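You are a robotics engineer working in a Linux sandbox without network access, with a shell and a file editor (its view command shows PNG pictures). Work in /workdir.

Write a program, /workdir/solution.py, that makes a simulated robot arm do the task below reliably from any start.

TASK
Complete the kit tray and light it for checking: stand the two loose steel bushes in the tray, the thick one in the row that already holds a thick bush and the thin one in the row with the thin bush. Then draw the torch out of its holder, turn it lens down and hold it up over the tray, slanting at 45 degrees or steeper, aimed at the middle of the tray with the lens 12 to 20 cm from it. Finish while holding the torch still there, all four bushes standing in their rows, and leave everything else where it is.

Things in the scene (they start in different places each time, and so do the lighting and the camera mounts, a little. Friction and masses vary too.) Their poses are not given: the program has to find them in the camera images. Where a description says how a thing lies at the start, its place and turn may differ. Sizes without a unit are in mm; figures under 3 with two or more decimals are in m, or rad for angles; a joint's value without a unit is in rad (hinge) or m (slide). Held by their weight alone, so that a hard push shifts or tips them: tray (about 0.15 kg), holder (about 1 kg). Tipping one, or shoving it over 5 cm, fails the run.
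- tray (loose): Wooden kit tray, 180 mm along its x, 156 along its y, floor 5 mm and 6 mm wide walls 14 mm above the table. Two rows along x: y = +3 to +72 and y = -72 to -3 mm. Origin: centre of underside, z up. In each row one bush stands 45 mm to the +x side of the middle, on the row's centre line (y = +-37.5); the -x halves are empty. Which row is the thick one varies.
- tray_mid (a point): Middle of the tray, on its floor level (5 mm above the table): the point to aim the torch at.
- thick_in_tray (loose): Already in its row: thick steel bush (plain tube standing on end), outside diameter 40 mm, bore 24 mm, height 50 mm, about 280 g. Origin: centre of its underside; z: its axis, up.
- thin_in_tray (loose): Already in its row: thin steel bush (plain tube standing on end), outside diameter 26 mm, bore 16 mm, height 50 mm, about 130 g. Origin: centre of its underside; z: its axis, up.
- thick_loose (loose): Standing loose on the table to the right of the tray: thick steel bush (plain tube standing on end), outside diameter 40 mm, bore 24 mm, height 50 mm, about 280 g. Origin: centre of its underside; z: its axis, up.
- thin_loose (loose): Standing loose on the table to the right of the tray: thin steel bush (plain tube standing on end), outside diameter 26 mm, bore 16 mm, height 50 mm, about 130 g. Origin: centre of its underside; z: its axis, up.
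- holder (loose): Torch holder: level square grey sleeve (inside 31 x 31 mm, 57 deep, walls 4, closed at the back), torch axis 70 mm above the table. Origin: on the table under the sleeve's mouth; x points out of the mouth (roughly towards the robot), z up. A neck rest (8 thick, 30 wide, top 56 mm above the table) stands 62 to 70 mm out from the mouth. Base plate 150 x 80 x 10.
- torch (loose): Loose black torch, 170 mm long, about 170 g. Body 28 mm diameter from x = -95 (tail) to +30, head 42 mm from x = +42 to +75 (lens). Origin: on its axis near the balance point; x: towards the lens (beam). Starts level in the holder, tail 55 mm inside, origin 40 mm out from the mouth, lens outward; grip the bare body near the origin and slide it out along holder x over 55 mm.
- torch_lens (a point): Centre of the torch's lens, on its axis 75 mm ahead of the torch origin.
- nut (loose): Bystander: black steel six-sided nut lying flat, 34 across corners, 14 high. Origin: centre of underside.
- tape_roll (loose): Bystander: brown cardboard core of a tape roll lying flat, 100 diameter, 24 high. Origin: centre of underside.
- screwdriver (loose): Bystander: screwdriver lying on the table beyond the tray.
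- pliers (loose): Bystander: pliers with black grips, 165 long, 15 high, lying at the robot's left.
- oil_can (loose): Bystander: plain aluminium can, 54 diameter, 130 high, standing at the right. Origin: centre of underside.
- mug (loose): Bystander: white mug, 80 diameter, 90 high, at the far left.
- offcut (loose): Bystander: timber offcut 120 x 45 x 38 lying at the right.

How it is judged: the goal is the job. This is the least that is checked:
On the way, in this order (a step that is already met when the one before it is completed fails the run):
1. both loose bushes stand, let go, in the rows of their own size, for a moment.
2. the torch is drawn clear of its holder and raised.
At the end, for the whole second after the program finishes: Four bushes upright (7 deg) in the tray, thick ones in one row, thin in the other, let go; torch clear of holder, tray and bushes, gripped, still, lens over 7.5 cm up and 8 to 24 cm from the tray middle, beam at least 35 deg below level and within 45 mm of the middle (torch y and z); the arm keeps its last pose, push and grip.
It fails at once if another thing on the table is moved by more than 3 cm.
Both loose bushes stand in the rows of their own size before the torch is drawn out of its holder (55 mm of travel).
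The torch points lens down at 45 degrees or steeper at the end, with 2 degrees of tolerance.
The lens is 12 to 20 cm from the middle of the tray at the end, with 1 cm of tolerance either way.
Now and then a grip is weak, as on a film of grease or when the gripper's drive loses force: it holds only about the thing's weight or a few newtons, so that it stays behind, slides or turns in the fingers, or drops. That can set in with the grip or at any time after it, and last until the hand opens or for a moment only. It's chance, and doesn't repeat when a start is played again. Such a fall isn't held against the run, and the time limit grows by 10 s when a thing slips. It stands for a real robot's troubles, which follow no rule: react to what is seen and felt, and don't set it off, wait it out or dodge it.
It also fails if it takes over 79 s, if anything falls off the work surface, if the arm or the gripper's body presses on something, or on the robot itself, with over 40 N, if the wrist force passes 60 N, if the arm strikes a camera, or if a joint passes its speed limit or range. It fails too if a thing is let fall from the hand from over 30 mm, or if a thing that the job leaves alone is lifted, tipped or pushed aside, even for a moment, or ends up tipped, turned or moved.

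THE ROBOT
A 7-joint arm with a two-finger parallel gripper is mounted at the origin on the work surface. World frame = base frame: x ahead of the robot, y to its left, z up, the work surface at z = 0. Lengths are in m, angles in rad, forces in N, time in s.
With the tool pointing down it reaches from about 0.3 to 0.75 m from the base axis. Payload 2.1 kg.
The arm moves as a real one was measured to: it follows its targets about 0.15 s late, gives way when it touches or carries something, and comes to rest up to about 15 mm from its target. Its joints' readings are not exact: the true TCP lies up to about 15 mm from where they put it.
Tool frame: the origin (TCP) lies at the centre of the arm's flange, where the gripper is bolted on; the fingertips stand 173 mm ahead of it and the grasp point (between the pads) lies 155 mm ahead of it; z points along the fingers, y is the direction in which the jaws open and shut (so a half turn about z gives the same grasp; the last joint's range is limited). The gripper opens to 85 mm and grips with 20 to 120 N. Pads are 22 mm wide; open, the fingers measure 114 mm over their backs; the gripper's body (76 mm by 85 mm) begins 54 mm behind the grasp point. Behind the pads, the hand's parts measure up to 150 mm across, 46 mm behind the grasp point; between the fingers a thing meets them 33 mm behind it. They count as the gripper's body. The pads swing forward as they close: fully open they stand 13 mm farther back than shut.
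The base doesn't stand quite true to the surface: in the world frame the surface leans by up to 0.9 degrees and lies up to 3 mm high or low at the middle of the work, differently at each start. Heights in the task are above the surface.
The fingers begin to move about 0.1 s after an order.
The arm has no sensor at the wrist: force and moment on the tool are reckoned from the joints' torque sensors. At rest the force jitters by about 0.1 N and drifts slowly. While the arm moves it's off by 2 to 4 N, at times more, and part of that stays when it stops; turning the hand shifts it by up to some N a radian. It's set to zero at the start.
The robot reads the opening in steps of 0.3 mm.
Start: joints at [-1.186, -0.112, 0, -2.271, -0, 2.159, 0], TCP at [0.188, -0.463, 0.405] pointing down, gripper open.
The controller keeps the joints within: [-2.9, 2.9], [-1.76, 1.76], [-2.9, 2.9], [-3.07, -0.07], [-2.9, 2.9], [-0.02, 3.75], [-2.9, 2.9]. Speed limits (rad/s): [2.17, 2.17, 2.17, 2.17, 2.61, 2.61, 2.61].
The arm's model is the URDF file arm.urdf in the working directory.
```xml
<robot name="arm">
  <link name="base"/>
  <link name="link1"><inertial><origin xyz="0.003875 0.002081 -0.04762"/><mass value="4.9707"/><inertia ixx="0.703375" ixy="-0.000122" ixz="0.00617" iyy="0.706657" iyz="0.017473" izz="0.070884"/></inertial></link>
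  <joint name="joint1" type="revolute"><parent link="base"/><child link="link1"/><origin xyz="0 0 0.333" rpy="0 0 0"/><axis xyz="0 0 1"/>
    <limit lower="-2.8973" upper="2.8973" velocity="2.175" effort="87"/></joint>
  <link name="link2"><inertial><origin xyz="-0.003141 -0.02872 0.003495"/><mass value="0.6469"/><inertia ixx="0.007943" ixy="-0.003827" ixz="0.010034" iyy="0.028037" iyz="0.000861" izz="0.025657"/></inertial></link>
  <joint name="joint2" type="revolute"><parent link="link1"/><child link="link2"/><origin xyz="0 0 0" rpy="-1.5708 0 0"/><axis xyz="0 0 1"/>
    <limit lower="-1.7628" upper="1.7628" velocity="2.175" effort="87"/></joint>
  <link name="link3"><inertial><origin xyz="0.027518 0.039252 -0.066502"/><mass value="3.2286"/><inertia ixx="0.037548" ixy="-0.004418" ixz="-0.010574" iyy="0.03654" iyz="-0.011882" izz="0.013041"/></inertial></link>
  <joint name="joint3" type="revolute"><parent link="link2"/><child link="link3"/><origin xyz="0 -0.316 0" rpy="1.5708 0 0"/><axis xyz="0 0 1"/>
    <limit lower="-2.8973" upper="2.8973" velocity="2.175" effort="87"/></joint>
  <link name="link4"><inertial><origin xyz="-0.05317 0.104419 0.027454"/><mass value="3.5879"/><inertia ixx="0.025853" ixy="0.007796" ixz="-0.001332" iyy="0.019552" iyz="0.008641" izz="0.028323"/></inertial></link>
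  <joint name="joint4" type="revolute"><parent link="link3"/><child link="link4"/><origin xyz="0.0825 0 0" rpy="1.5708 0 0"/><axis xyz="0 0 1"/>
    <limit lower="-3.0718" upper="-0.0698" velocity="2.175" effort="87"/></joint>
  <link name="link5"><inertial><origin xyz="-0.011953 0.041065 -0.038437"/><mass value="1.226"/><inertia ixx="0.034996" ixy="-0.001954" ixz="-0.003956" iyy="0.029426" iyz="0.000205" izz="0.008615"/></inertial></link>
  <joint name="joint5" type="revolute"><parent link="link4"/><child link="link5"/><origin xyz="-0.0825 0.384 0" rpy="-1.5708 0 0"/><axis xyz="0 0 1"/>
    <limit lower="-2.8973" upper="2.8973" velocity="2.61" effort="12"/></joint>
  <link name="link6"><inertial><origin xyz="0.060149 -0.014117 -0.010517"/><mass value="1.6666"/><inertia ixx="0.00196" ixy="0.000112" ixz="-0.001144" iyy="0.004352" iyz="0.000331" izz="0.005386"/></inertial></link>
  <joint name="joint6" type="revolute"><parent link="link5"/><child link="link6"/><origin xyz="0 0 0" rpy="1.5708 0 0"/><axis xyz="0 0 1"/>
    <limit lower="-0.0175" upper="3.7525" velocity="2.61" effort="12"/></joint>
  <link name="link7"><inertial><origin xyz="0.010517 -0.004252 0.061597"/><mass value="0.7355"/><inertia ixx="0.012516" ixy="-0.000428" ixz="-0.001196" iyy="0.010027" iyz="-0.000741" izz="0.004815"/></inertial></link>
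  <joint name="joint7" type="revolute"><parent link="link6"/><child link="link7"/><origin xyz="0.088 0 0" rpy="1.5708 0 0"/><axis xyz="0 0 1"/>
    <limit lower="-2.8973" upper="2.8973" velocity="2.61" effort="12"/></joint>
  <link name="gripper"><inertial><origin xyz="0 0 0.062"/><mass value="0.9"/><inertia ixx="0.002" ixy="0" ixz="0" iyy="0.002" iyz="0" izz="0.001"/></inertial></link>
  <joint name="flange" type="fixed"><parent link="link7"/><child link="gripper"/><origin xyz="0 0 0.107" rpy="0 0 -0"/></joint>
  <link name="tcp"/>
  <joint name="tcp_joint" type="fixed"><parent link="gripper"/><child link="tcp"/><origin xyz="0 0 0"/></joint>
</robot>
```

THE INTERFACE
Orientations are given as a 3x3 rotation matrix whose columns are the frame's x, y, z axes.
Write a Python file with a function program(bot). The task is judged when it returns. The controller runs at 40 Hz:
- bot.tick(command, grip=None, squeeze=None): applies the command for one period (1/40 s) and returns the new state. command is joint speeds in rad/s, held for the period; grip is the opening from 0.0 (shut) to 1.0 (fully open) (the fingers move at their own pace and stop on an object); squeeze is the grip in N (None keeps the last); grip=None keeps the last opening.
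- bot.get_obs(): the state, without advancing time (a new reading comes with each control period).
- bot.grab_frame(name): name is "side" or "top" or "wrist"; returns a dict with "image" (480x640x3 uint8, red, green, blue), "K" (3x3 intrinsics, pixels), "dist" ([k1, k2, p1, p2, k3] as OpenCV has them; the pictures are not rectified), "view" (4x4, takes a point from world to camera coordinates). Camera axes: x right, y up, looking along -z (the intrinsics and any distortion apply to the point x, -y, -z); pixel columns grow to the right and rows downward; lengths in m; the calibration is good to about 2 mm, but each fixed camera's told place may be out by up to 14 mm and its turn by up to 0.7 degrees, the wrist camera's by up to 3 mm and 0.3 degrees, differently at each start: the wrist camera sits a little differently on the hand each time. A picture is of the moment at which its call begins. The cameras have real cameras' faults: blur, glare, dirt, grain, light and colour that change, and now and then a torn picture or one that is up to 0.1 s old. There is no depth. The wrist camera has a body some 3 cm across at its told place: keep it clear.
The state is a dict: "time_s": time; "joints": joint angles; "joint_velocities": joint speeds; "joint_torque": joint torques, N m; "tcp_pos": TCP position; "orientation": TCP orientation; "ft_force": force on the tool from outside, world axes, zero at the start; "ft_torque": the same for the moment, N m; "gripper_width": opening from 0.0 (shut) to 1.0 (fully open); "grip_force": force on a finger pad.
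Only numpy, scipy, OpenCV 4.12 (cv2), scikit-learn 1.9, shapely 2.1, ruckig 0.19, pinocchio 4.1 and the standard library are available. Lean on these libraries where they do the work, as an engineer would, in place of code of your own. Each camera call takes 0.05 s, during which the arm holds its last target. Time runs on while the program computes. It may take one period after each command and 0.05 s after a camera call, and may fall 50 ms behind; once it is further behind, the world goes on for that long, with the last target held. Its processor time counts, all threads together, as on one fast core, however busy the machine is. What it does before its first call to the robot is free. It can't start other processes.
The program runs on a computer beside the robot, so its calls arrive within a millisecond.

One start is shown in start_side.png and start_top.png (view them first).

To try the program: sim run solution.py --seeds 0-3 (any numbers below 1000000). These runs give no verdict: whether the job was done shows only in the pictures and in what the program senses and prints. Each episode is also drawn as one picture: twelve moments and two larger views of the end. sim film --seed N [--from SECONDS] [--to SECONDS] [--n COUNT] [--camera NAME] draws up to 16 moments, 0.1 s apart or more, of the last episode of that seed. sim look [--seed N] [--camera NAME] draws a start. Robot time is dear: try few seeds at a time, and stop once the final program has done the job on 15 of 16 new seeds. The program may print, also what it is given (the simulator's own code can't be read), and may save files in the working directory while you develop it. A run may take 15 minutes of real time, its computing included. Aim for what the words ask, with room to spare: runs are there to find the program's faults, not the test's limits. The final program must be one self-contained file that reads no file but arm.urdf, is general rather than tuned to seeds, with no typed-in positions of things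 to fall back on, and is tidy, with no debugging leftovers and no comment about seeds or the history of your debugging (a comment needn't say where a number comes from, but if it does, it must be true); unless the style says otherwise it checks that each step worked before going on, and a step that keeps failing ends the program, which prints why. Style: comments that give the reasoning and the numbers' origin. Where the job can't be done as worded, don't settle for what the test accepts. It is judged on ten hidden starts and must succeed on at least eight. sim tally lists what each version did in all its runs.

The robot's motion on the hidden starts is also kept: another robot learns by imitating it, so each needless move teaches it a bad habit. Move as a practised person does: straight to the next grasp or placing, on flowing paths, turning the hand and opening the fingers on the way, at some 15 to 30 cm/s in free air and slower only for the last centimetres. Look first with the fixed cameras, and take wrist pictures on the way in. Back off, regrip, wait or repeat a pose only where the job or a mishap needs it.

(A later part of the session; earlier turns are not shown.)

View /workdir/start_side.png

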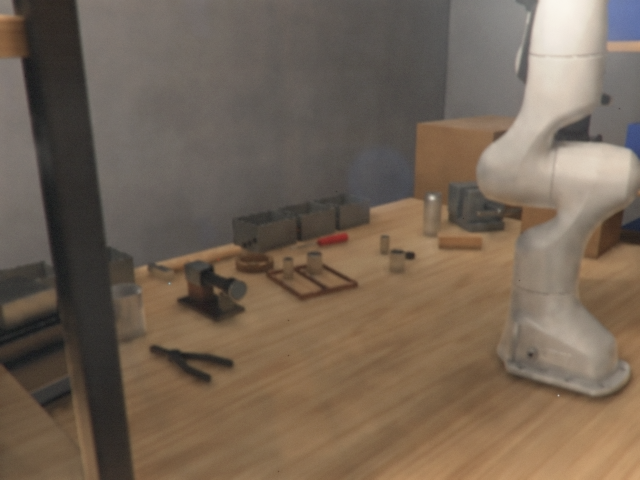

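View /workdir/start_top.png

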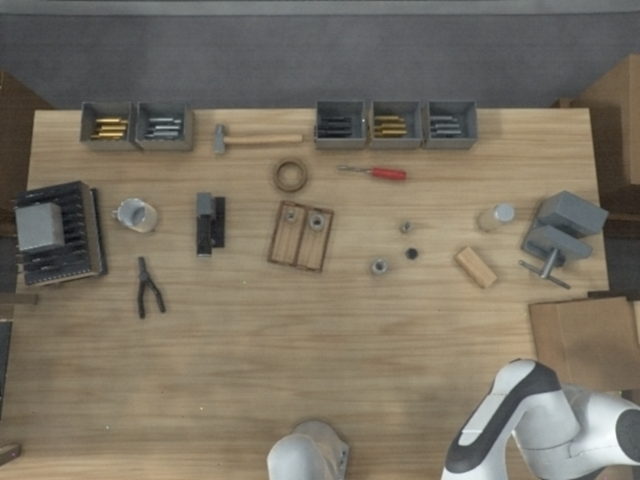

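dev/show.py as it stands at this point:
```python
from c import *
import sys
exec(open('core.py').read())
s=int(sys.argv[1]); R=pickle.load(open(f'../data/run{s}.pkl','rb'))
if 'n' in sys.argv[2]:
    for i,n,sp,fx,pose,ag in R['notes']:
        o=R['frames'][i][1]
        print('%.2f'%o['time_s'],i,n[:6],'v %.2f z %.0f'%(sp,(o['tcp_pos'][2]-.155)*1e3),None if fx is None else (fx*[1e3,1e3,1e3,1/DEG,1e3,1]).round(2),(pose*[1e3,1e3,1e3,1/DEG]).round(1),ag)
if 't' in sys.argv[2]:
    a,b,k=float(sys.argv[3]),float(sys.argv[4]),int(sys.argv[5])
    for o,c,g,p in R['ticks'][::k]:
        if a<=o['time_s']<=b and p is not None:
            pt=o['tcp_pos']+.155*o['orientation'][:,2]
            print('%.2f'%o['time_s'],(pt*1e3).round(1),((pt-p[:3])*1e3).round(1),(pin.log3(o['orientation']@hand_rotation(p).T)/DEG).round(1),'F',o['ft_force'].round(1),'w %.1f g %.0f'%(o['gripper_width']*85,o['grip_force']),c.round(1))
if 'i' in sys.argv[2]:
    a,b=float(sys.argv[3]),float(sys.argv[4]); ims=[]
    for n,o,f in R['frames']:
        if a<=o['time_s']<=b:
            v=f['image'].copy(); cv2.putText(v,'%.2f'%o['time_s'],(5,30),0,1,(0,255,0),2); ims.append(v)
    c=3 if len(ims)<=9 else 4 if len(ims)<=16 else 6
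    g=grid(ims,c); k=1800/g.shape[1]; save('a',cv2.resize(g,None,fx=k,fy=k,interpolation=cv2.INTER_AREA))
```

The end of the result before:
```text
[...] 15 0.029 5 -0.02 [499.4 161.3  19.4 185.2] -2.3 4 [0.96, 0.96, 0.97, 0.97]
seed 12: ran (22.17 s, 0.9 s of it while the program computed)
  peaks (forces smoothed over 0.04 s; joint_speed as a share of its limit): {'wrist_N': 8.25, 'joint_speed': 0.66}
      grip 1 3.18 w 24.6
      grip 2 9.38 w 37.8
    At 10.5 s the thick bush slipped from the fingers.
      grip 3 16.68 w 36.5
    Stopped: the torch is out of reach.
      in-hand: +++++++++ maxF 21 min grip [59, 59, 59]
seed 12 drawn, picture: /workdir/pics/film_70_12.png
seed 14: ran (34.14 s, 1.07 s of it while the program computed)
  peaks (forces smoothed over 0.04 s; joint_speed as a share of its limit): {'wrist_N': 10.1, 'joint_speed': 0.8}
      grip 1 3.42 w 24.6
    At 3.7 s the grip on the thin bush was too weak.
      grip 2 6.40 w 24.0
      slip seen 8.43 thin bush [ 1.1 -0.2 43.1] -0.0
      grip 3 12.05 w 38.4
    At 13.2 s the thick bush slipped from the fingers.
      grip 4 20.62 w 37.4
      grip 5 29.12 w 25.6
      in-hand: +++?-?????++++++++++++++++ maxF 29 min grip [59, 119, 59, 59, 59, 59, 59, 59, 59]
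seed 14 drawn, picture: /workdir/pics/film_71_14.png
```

```bash
cd /workdir/dev; python3 show.py 12 n | tail -22; python3 show.py 12 t 15.8 23 6 | cut -c1-150; python3 show.py 14 t 3.3 4.8 2 | cut -c1-120;  python3 show.py 14 t 6.3 9.6 4 | cut -c1-120; python3 show.py 14 i 7.5 9.6; cp /tmp/a.png /tmp/b.png; python3 show.py 12 i 14 23
```

View /tmp/a.png

View /tmp/b.png

```text
2.31 7 standi v 0.10 z 103 [ 414.48 -421.4     7.61   -0.      4.24    0.85] [ 414.6 -422.8    5.9   -0. ] 3
2.46 8 standi v 0.13 z 89 [ 413.9  -421.36    7.74   -0.      3.96    0.77] [ 414.3 -422.3    6.7   -0. ] 4
4.96 9 tray_o v 0.26 z 78 [438.12 -43.14   7.2  -10.8    3.57   0.7 ] [438.1 -43.1   7.2 -10.8] 1
5.16 10 tray_o v 0.25 z 78 [439.48 -41.11   1.84 -10.31   4.25   0.79] [438.8 -42.3   5.7 -10.6] 2
5.36 11 tray_o v 0.19 z 78 [441.42 -40.15   1.4  -10.24   3.66   0.82] [439.8 -41.3   4.4 -10.5] 3
5.56 12 tray_o v 0.10 z 73 [442.14 -37.75   4.31 -10.38   3.09   0.76] [440.4 -39.6   4.2 -10.4] 4
5.76 13 tray_o v 0.07 z 56 [442.28 -36.98   4.45 -10.28   3.05   0.62] [440.8 -38.3   4.2 -10.4] 5
6.63 14 standi v 0.14 z 56 [401.98   4.31   8.35  -0.     3.96   0.79] [402.    4.3   8.4  -0. ] 1
8.28 15 standi v 0.26 z 142 [ 653.41 -286.88    8.05   -0.      7.77    0.92] [ 653.4 -286.9    8.    -0. ] 1
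8.43 16 standi v 0.21 z 137 [ 651.83 -286.5    11.68   -0.      5.81    0.94] [ 652.5 -286.6   10.2   -0. ] 2
8.58 17 standi v 0.17 z 119 [ 651.96 -287.03   12.07   -0.      4.03    0.89] [ 652.4 -286.9   11.1   -0. ] 3
8.73 18 standi v 0.13 z 97 [ 652.07 -286.71   10.79   -0.      3.28    0.9 ] [ 652.2 -286.7   11.2   -0. ] 4
15.25 22 lying_ v 0.18 z 104 [ 427.44 -192.77   31.17   58.29    2.69    0.74] [ 427.4 -192.8   31.2   58.3] 1
15.40 23 lying_ v 0.17 z 75 [ 426.15 -193.27   31.15   57.71    2.58    0.8 ] [ 426.7 -193.    31.2   58. ] 2
15.55 24 lying_ v 0.12 z 51 [ 425.88 -193.54   31.19   55.78    2.21    0.56] [ 426.4 -193.2   31.3   57.1] 3
15.70 25 lying_ v 0.08 z 36 [ 425.7  -193.78   31.21   56.64    1.98    0.59] [ 426.2 -193.4   31.3   56.9] 4
15.85 26 lying_ v 0.07 z 25 [ 425.43 -194.46   31.18   56.19    2.05    0.54] [ 426.1 -193.6   31.2   56.7] 5
19.50 27 tray_o v 0.05 z 54 [435.05 -40.93   1.31 -10.08   2.1    0.6 ] [435.  -40.9   1.3 -10.1] 1
19.70 28 tray_o v 0.04 z 54 [434.98 -40.51   1.82  -9.98   2.1    0.62] [435.  -40.7   1.6 -10. ] 2
19.90 29 tray_o v 0.08 z 48 [434.89 -40.37   1.83 -10.34   2.35   0.68] [435.  -40.6   1.6 -10.1] 3
20.10 30 tray_o v 0.11 z 28 [434.42 -39.51   2.01 -10.37   2.61   0.67] [434.9 -40.3   1.7 -10.2] 4
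20.80 31 standi v 0.15 z 26 [393.22 -65.92   6.74  -0.     6.84   0.91] [393.2 -65.9   6.7  -0. ] 1
15.93 [ 419.1 -202.5   73. ] [ 0.  -1.2 -0.2] [-0.2  0.5 -0.2] F [-1.9  2.5  2.5] w 64.0 g 0 [ 0.   0.3  0.   0.   0.3  0.4 -0.2]
16.07 [ 418.9 -203.8   62. ] [-0.2 -0.4  0.1] [ 0.   0.3 -0.1] F [-1.5  2.4  2.2] w 64.0 g 0 [ 0.2  0.1 -0.  -0.1  0.1  0.2 -0.2]
16.23 [ 418.9 -203.    51.5] [-0.   1.4  0.8] [ 0.4 -0.   0.1] F [-0.6  3.1  2.5] w 64.0 g 0 [ 0.   0.  -0.  -0.   0.   0.1 -0.1]
16.38 [ 419.  -203.8   42. ] [0.1 0.6 1.3] [ 0.4 -0.1  0. ] F [-1.2  1.6  1.7] w 64.0 g 0 [-0.   0.   0.  -0.  -0.1 -0.1  0.1]
16.52 [ 418.7 -203.7   39.7] [-0.2  0.8  1.4] [ 0.4 -0.   0. ] F [-1.2  2.8  1.2] w 58.1 g 0 [-0. -0.  0. -0. -0. -0.  0.]
16.68 [ 418.8 -203.8   39.8] [-0.1  0.6  1.5] [ 0.4 -0.1  0. ] F [-5.1  1.3 13.7] w 36.5 g 46 [-0. -0.  0.  0. -0. -0.  0.]
16.82 [ 419.  -204.1   40.3] [0.1 0.4 1.7] [ 0.4 -0.1  0. ] F [-0.5  2.3  0.7] w 35.5 g 58 [ 0.  -0.5 -0.  -0.3 -0.1 -0.1  0.1]
16.98 [ 420.2 -205.3   44.8] [ 1.3 -1.1 -0.8] [ 0.2 -0.3 -0.1] F [-1.6  2.4 -5. ] w 35.5 g 58 [ 0.1 -0.5 -0.  -0.3 -0.   0.1 -0.6]
17.12 [ 419.5 -204.1   61.6] [ 1.3 -2.4 -2.1] [ 0.2 -0.2 -0.4] F [-0.8  0.9 -3.2] w 35.5 g 58 [ 0.1 -0.4 -0.  -0.3  0.2  0.3 -0.9]
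17.27 [ 417.6 -196.3   82.4] [0.8 0.1 0.3] [ 0.3 -0.4  0.1] F [-0.4  0.7 -2.8] w 35.5 g 58 [ 0.1 -0.2 -0.  -0.2  0.2  0.2 -0.9]
17.43 [ 414.2 -188.6   90.6] [-0.8  0.9  1.2] [-0.1 -0.   0.3] F [-1.   0.4 -2. ] w 35.5 g 59 [ 0.1 -0.3 -0.  -0.3  0.2  0.2 -0.9]
17.57 [ 412.1 -181.9   90.4] [-1.   0.7  0.7] [-0.2  0.1  0.2] F [-1.2  0.4 -2.5] w 35.5 g 59 [ 0.2 -0.2 -0.  -0.2  0.3  0.2 -1. ]
17.73 [ 410.5 -175.5   89.1] [-0.8  0.1 -0.6] [-0.1  0.1  0.1] F [-1.3  0.3 -4.6] w 35.5 g 59 [ 0.2 -0.2  0.  -0.2  0.3  0.3 -1. ]
17.88 [ 409.3 -169.    88.7] [-0.2 -0.2 -0.9] [0.  0.  0.1] F [-2.  -1.  -3.9] w 35.5 g 59 [ 0.2 -0.2  0.  -0.2  0.3  0.3 -1. ]
18.02 [ 407.9 -161.9   89.3] [ 0.2 -0.  -0.4] [ 0.  -0.   0.1] F [-0.6  0.6 -4.3] w 35.5 g 59 [ 0.2 -0.2 -0.  -0.2  0.3  0.3 -1. ]
18.18 [ 405.8 -154.7   89.8] [-0.1  0.2  0.1] [ 0. -0.  0.] F [-1.  -0.9 -2.3] w 35.5 g 59 [ 0.2 -0.2 -0.  -0.2  0.3  0.3 -1. ]
18.32 [ 403.7 -147.8   89.9] [-0.4  0.2  0.2] [ 0. -0.  0.] F [-1.  -0.5 -3.9] w 35.5 g 59 [ 0.2 -0.2 -0.  -0.2  0.4  0.3 -1. ]
18.48 [ 402.  -140.9   89.8] [-0.3  0.2  0.1] [ 0. -0. -0.] F [-0.7  0.  -4.1] w 35.5 g 59 [ 0.2 -0.2 -0.  -0.2  0.4  0.3 -1. ]
18.62 [ 400.3 -134.    89.6] [-0.1  0.2 -0. ] [ 0.1 -0.  -0. ] F [ 1.  -0.5 -3.5] w 35.5 g 59 [ 0.2 -0.1 -0.  -0.2  0.4  0.3 -1.1]
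18.77 [ 398.6 -127.1   89.6] [-0.1  0.2 -0.1] [ 0.1 -0.  -0. ] F [-1.3 -1.1 -4.2] w 35.5 g 59 [ 0.2 -0.1 -0.  -0.1  0.4  0.2 -1.1]
18.93 [ 396.7 -120.2   89.7] [-0.1  0.2 -0. ] [ 0.1 -0.  -0. ] F [ 0.3 -1.5 -3.4] w 35.5 g 59 [ 0.3 -0.1 -0.  -0.1  0.5  0.2 -1.1]
19.07 [ 394.9 -113.2   89.8] [-0.1  0.2  0.1] [ 0.1 -0.  -0.1] F [-0.3 -1.4 -3.5] w 35.5 g 59 [ 0.3 -0.1 -0.  -0.1  0.5  0.2 -1.2]
19.23 [ 393.1 -106.3   89.8] [-0.1  0.3  0.1] [ 0.1 -0.  -0.1] F [-0.7 -2.1 -3.3] w 35.5 g 59 [ 0.3 -0.1  0.  -0.1  0.6  0.2 -1.2]
19.38 [391.2 -99.4  89.7] [-0.1  0.3  0. ] [ 0.1 -0.  -0.1] F [ 0.6 -2.7 -2.6] w 35.5 g 59 [ 0.3 -0.1  0.  -0.1  0.6  0.2 -1.3]
19.57 [388.9 -90.2  89.6] [-0.1  0.3 -0.1] [ 0.1 -0.  -0.1] F [ 0.2 -2.  -3.8] w 35.5 g 59 [ 0.  -0.3 -0.  -0.3  0.5  0.1 -2. ]
19.77 [384.9 -82.6  88.7] [-0.   0.7 -0.4] [ 0.3  0.1 -0.2] F [ 2.4 -2.1 -1.7] w 35.5 g 59 [ 0.   1.5 -0.   0.6  1.9 -0.2 -2. ]
19.98 [379.  -77.7  76.6] [-1.2 -0.4  1.7] [ 0.8  0.2 -1.2] F [ 0.3 -2.2 -1.8] w 35.5 g 59 [-0.1  0.4  0.  -0.1  1.5 -0.5 -2. ]
20.18 [374.8 -72.1  55.9] [-1.2  0.3  1.1] [ 0.   0.2 -0.1] F [ 0.5 -0.5 -1.8] w 35.5 g 59 [-0.1  0.2 -0.  -0.1  0.3 -0.3 -0.5]
20.32 [377.2 -70.6  49.4] [1.3 1.6 1.9] [-0.1 -0.   0.3] F [ 0.6 -0.9  1.6] w 35.5 g 59 [ 0.   0.   0.  -0.1  0.   0.1  0. ]
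20.48 [378.  -71.3  48.4] [2.1 0.9 3. ] [-0.1 -0.2  0.1] F [ 0.2 -0.8  0.5] w 45.0 g 0 [ 0.1 -0.2 -0.  -0.1 -0.3  0.2  0.5]
20.62 [377.1 -71.1  48.3] [1.2 1.1 0.1] [-0.1 -0.2  0.1] F [ 0.6  1.  -1.5] w 58.1 g 0 [ 0.2 -0.7 -0.  -0.3 -0.5  0.3  0.8]
20.77 [375.3 -72.8  58.3] [-0.5 -0.6 -3.9] [-0.2 -0.   0.3] F [ 0.3 -1.4 -1.1] w 58.1 g 0 [ 0.2 -0.7 -0.  -0.2 -0.8  0.4  1.1]
3.30 [ 431.3 -291.7   39.9] [-0.6 -0.1 -0.5] [ 0.   0.1 -0.2] F [0.8 1.4 0.2] w 40.4 g 0 [-0. -0.  0. -0.  0. -0.  0.]
3.35 [ 431.3 -291.7   39.9] [-0.6 -0.1 -0.5] [ 0.   0.1 -0.2] F [0.8 0.8 0.9] w 33.2 g 0 [ 0. -0.  0. -0.  0. -0. -0.]
3.40 [ 431.3 -291.7   39.9] [-0.6 -0.1 -0.5] [ 0.   0.1 -0.2] F [0.1 1.1 4.7] w 25.6 g 17 [-0. -0.  0. -0.  0. -0.  0.]
3.45 [ 431.5 -291.9   40.3] [-0.4 -0.2 -0.2] [ 0.   0.  -0.2] F [ 0.9  1.  -0.3] w 24.6 g 59 [-0.  -0.2  0.  -0.1  0.  -
3.50 [ 431.5 -291.9   40.2] [-0.4 -0.2 -0.2] [ 0.   0.  -0.2] F [ 0.7  0.2 -0.1] w 24.6 g 59 [-0.  -0.3  0.  -0.1  0.  -
3.55 [ 431.5 -291.9   40.2] [-0.4 -0.2 -0.3] [ 0.   0.  -0.2] F [ 0.7  0.4 -0.4] w 24.6 g 59 [-0.  -0.3  0.  -0.1  0.  -
3.60 [ 431.7 -292.    40.5] [-0.2 -0.3 -0.6] [ 0.   0.  -0.2] F [ 0.3  0.6 -1.3] w 24.0 g 61 [-0.  -0.3  0.  -0.1 -0.  -
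3.65 [ 432.2 -292.3   41.6] [ 0.3 -0.7 -1.1] [-0.1 -0.1 -0.2] F [-0.6  0.7 -4. ] w 24.6 g 18 [-0.  -0.2  0.  -0.  -0.  -
3.70 [ 433.  -292.9   44. ] [ 1.1 -1.2 -1.5] [-0.2 -0.2 -0.2] F [ 0.   0.  -4.7] w 24.6 g 6 [-0.  -0.2  0.   0.  -0.  -0
3.75 [ 433.5 -293.2   47.9] [ 1.6 -1.6 -6.8] [-0.2 -0.3 -0.2] F [ 0.2  0.4 -3. ] w 22.7 g 119 [-0.  -0.2  0.   0.  -0.  
3.80 [ 433.6 -293.3   52.6] [ 1.7 -1.6 -2.1] [-0.2 -0.3 -0.2] F [ 1.4  0.6 -2.3] w 22.7 g 118 [-0.  -0.1  0.   0.  -0.  
3.85 [ 433.5 -293.2   57.8] [ 1.6 -1.5 -2.1] [-0.2 -0.2 -0.2] F [ 0.4  0.5 -4.1] w 22.7 g 118 [-0.  -0.   0.   0.1 -0.  
3.90 [ 433.3 -293.    63. ] [ 1.4 -1.4 -1.8] [-0.1 -0.2 -0.2] F [-0.7  1.4 -1.8] w 22.7 g 119 [-0.   0.   0.   0.1 -0.  
3.95 [ 433.1 -292.9   67.7] [ 1.2 -1.3 -1.3] [-0.1 -0.1 -0.2] F [ 0.6  0.6 -2.7] w 22.7 g 119 [-0.   0.1  0.   0.  -0.  
4.00 [ 433.  -292.8   71.3] [ 1.1 -1.2 -0.7] [-0.1 -0.1 -0.2] F [ 0.   0.5 -1.3] w 22.7 g 119 [-0.   0.3  0.   0.  -0.  
4.05 [ 433.  -292.8   73.3] [ 1.  -1.2 -0. ] [-0.1 -0.1 -0.2] F [-0.1  0.8 -2. ] w 22.7 g 119 [-0.   0.2  0.   0.   0.  
4.10 [ 433.  -292.8   73.6] [ 1.1 -1.2  0.4] [-0.1 -0.1 -0.2] F [ 0.7  1.  -2.9] w 22.7 g 119 [ 0.   0.2  0.  -0.   0.  
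4.15 [ 432.3 -292.4   72.3] [ 0.4 -0.7  0.9] [ 0.   0.  -0.2] F [ 1.7  0.4 -1.9] w 22.7 g 119 [ 0.   0.1  0.  -0.   0.  
4.20 [ 431.5 -291.8   70.1] [-0.4 -0.2  1.5] [ 0.1  0.2 -0.2] F [ 1.1  0.4 -0. ] w 22.7 g 119 [-0.   0.1  0.  -0.   0.  
4.25 [ 431.  -291.5   67.2] [-0.9  0.1  2. ] [ 0.2  0.3 -0.2] F [-0.3  1.9 -0.4] w 22.7 g 119 [-0.   0.   0.  -0.   0.  
4.30 [ 431.  -291.5   63.9] [-0.9  0.2  5.4] [ 0.2  0.3 -0.2] F [ 0.7  0.1 -0.8] w 22.7 g 119 [-0.   0.   0.  -0.   0.  
4.35 [ 431.1 -291.6   60.6] [-0.8  0.   2.1] [ 0.2  0.3 -0.2] F [ 1.9 -0.5 -2.3] w 22.7 g 119 [-0.   0.1  0.   0.  -0.  
4.40 [ 431.3 -291.7   57.8] [-0.6 -0.   1.7] [ 0.1  0.2 -0.2] F [ 0.   0.7 -1.5] w 22.7 g 119 [-0.   0.1 -0.   0.  -0.  
4.45 [ 431.3 -291.7   55.4] [-0.6 -0.1  0.9] [ 0.1  0.2 -0.2] F [ 1.5  0.2 -0.3] w 22.7 g 119 [-0.   0.1 -0.   0.  -0.  
4.50 [ 431.3 -291.7   53.2] [-0.6 -0.1  0.2] [ 0.1  0.2 -0.2] F [0.4 0.2 0.2] w 22.7 g 119 [-0.   0.1  0.   0.  -0.   0.
4.55 [ 431.2 -291.6   51.3] [-0.7  0.  -0.4] [ 0.1  0.2 -0.2] F [-0.2  1.7 -1.3] w 22.7 g 119 [-0.   0.1 -0.   0.   0.  
4.60 [ 431.1 -291.6   49.6] [-0.8  0.1 -0.6] [ 0.1  0.2 -0.2] F [ 0.5  0.7 -1. ] w 22.7 g 119 [-0.   0.1  0.   0.   0.  
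4.65 [ 431.1 -291.5   48.3] [-0.8  0.1 -0.6] [ 0.1  0.2 -0.2] F [ 0.7  0.5 -1.2] w 22.7 g 119 [-0.   0.1  0.   0.   0.  
4.70 [ 431.1 -291.5   47.2] [-0.8  0.1 -0.3] [ 0.1  0.2 -0.2] F [ 0.3 -0.4 -2.1] w 22.7 g 119 [ 0.   0.1 -0.   0.  -0.  
4.75 [ 431.1 -291.5   46.2] [-0.8  0.1  0.1] [ 0.1  0.2 -0.2] F [ 0.7  0.9 -1. ] w 22.7 g 119 [-0.   0.1  0.   0.   0.  
4.80 [ 431.2 -291.6   46. ] [-0.7  0.1  2.8] [ 0.1  0.1 -0.2] F [-0.2  1.4  3.8] w 22.7 g 120 [ 0.  0.  0. -0.  0.  0. -
6.30 [ 429.3 -290.3   41.6] [-1.4  0.8 -0.4] [0.  0.  0.4] F [0.3 1.2 0.7] w 36.8 g 0 [-0. -0.  0. -0. -0. -0. -0.]
6.40 [ 429.6 -290.5   42. ] [-1.1  0.7 -0.1] [-0.   0.   0.4] F [ 0.7  1.  -1. ] w 24.0 g 59 [ 0. -0.  0. -0.  0. -0. -0
6.50 [ 429.7 -290.5   42.1] [-1.   0.6  0.1] [-0.  -0.   0.4] F [ 0.1  0.7 -2. ] w 24.0 g 59 [ 0.  -0.3 -0.  -0.1  0.  -
6.60 [ 429.9 -290.7   42.5] [-0.9  0.5 -0.8] [-0.  -0.1  0.3] F [-0.5  1.2 -2.9] w 24.0 g 59 [ 0.  -0.2 -0.  -0.  -0.  -
6.70 [ 431.2 -291.6   47.1] [ 0.5 -0.4 -2. ] [-0.2 -0.3  0.3] F [-0.  1. -4.] w 24.0 g 59 [ 0.  -0.2 -0.   0.  -0.  -0.3
6.80 [ 431.5 -291.8   56.3] [ 0.8 -0.6 -2.5] [-0.2 -0.3  0.2] F [ 0.7 -1.3 -3.5] w 24.0 g 59 [ 0.2 -0.2 -0.1 -0.1 -0.  -
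6.90 [ 431.5 -290.9   67.2] [ 0.7 -1.  -1.4] [-0.1 -0.2  0. ] F [-0.4 -1.5 -3.5] w 24.0 g 59 [ 0.2 -0.2 -0.  -0.2 -0.   
7.00 [ 432.  -285.    74.8] [ 1.1 -1.1  0.2] [-0.1 -0.1 -0.3] F [-0.4 -1.4 -1.6] w 24.0 g 59 [ 0.3 -0.3 -0.  -0.4 -0.   
7.10 [ 432.1 -271.    76.7] [0.6 0.4 0.7] [ 0.   0.  -0.5] F [-0.4 -1.3 -1.1] w 24.0 g 59 [ 0.4 -0.3 -0.  -0.4 -0.   0.2
7.20 [ 431.6 -250.5   76.4] [-0.4  2.   0.5] [ 0.2  0.4 -0.5] F [ 0.6 -2.1 -1.9] w 24.0 g 59 [ 0.5 -0.2 -0.  -0.3  0.   
7.30 [ 432.6 -226.7   76.1] [-0.3  1.6  0.1] [ 0.2  0.3 -0.4] F [ 0.1 -1.  -0.7] w 24.0 g 59 [ 0.5 -0.2 -0.  -0.3  0.   
7.40 [ 433.6 -201.9   75.8] [-0.2  0.5 -0.2] [ 0.1  0.2 -0.3] F [ 1.4 -0.8 -1.5] w 24.0 g 59 [ 0.5 -0.2 -0.  -0.3 -0.   
7.50 [ 434.5 -176.5   75.6] [-0.2 -0.1 -0.3] [ 0.1  0.1 -0.2] F [-0.  -0.7 -2.8] w 24.0 g 59 [ 0.5 -0.1 -0.  -0.2 -0.   
7.60 [ 435.4 -150.5   75.7] [-0.2 -0.  -0.3] [ 0.   0.1 -0.1] F [-0.5 -0.8 -1.7] w 24.0 g 59 [ 0.6 -0.1 -0.  -0.2  0.   
7.70 [ 436.4 -124.2   75.9] [-0.2  0.3 -0.1] [ 0.   0.1 -0.1] F [ 0.5 -1.9 -2.9] w 24.0 g 59 [ 0.6 -0.1 -0.  -0.1  0.   
7.85 [437.6 -84.5  76.1] [-0.4  1.   0.1] [ 0.   0.1 -0. ] F [ 0.7  0.7 -1.5] w 24.0 g 59 [ 0.6 -0.  -0.  -0.   0.  -0. 
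8.00 [439.2 -47.3  76.2] [-0.9 -0.5  0.3] [ 0.   0.2 -0.1] F [ 0.9 -0.5 -1.4] w 24.0 g 59 [ 0.8  0.3  0.   0.4  0.  -0.2
8.10 [440.9 -24.8  76.2] [-0.9 -0.8  0.3] [ 0.   0.2 -0. ] F [ 0.8  0.4 -2.3] w 24.0 g 60 [ 0.3  0.3  0.   0.2 -0.   0.1
8.25 [441.9  -1.3  75.4] [-2.7 -0.4  1.6] [ 0.   0.3 -0. ] F [-0.5  0.3 -3.4] w 22.7 g 119 [ 0.   0.2  0.   0.1  0.   0.
8.40 [446.2   7.8  68. ] [-1.2 -0.1  2.1] [ 0.  -0.2 -0. ] F [ 1.1  0.3 -0.7] w 22.7 g 119 [-0.1  0.2  0.1  0.1  0.   0.
8.55 [448.    8.3  57.5] [-0.4  0.1  1.8] [ 0.  -0.3 -0.1] F [ 0.1 -0.  -1.9] w 22.7 g 119 [ 0.1  0.2 -0.1  0.  -0.   0.
8.65 [448.1   8.9  53. ] [-0.6 -0.5 -0.4] [ 0.  -0.2 -0. ] F [-0.1  0.  -0.2] w 22.7 g 119 [-0.  0. -0. -0. -0.  0.  0.]
8.75 [449.1  10.3  50.5] [ 0.1 -1.3  2.2] [ 0.  -0.2  0. ] F [ 0.7  0.1 -0.7] w 22.7 g 119 [-0.  -0.   0.1 -0.1  0.   0.
8.85 [450.2  10.6  50.3] [ 0.9 -1.5  3.7] [ 0.  -0.4  0.1] F [-1.3  1.  -0.4] w 25.0 g 4 [-0.  -0.3  0.  -0.1  0.  -0.3 
8.95 [449.5  10.8  49. ] [ 0.2 -1.3  3.4] [ 0.  -0.2  0.1] F [ 0.8  1.3 -1.4] w 39.4 g 0 [ 0.  -0.4  0.  -0.1  0.  -0.4 
9.05 [449.8  10.9  49.4] [ 0.5 -1.2  1.4] [ 0.  -0.3  0.1] F [ 1.2 -0.1 -0.8] w 44.0 g 0 [ 0.  -0.5  0.  -0.1 -0.  -0.4 
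9.15 [450.7  11.   54.2] [ 1.4 -1.1 -2.2] [ 0.  -0.4  0.1] F [ 2.   1.5 -3.3] w 44.0 g 0 [ 0.  -0.4  0.   0.  -0.  -0.5 
9.30 [450.5  11.3  75.3] [ 1.2 -0.8 -4.3] [ 0.  -0.3  0.1] F [-0.4  0.6 -2.7] w 44.0 g 0 [-0.  -0.9  0.   0.2  0.  -1.1 
9.40 [450.4  11.5  95.2] [ 1.  -0.6 -2.4] [ 0.  -0.3  0.2] F [ 1.2  0.6 -1.4] w 44.0 g 0 [-0.2 -0.2  0.1  0.2  0.  -0.5 
9.50 [450.3  11.3 115.2] [ 0.7  0.4 -0.1] [ 0.  -0.3  0.3] F [-0.6  1.1 -0.5] w 57.2 g 0 [-0.3  0.   0.   0.2  0.  -0.3 
9.60 [451.3   7.  131.6] [0.2 2.  1.3] [ 0.  -0.2  0.3] F [-1.   2.4  0.2] w 64.0 g 0 [-0.4  0.2  0.   0.3  0.  -0.1 -0.
```

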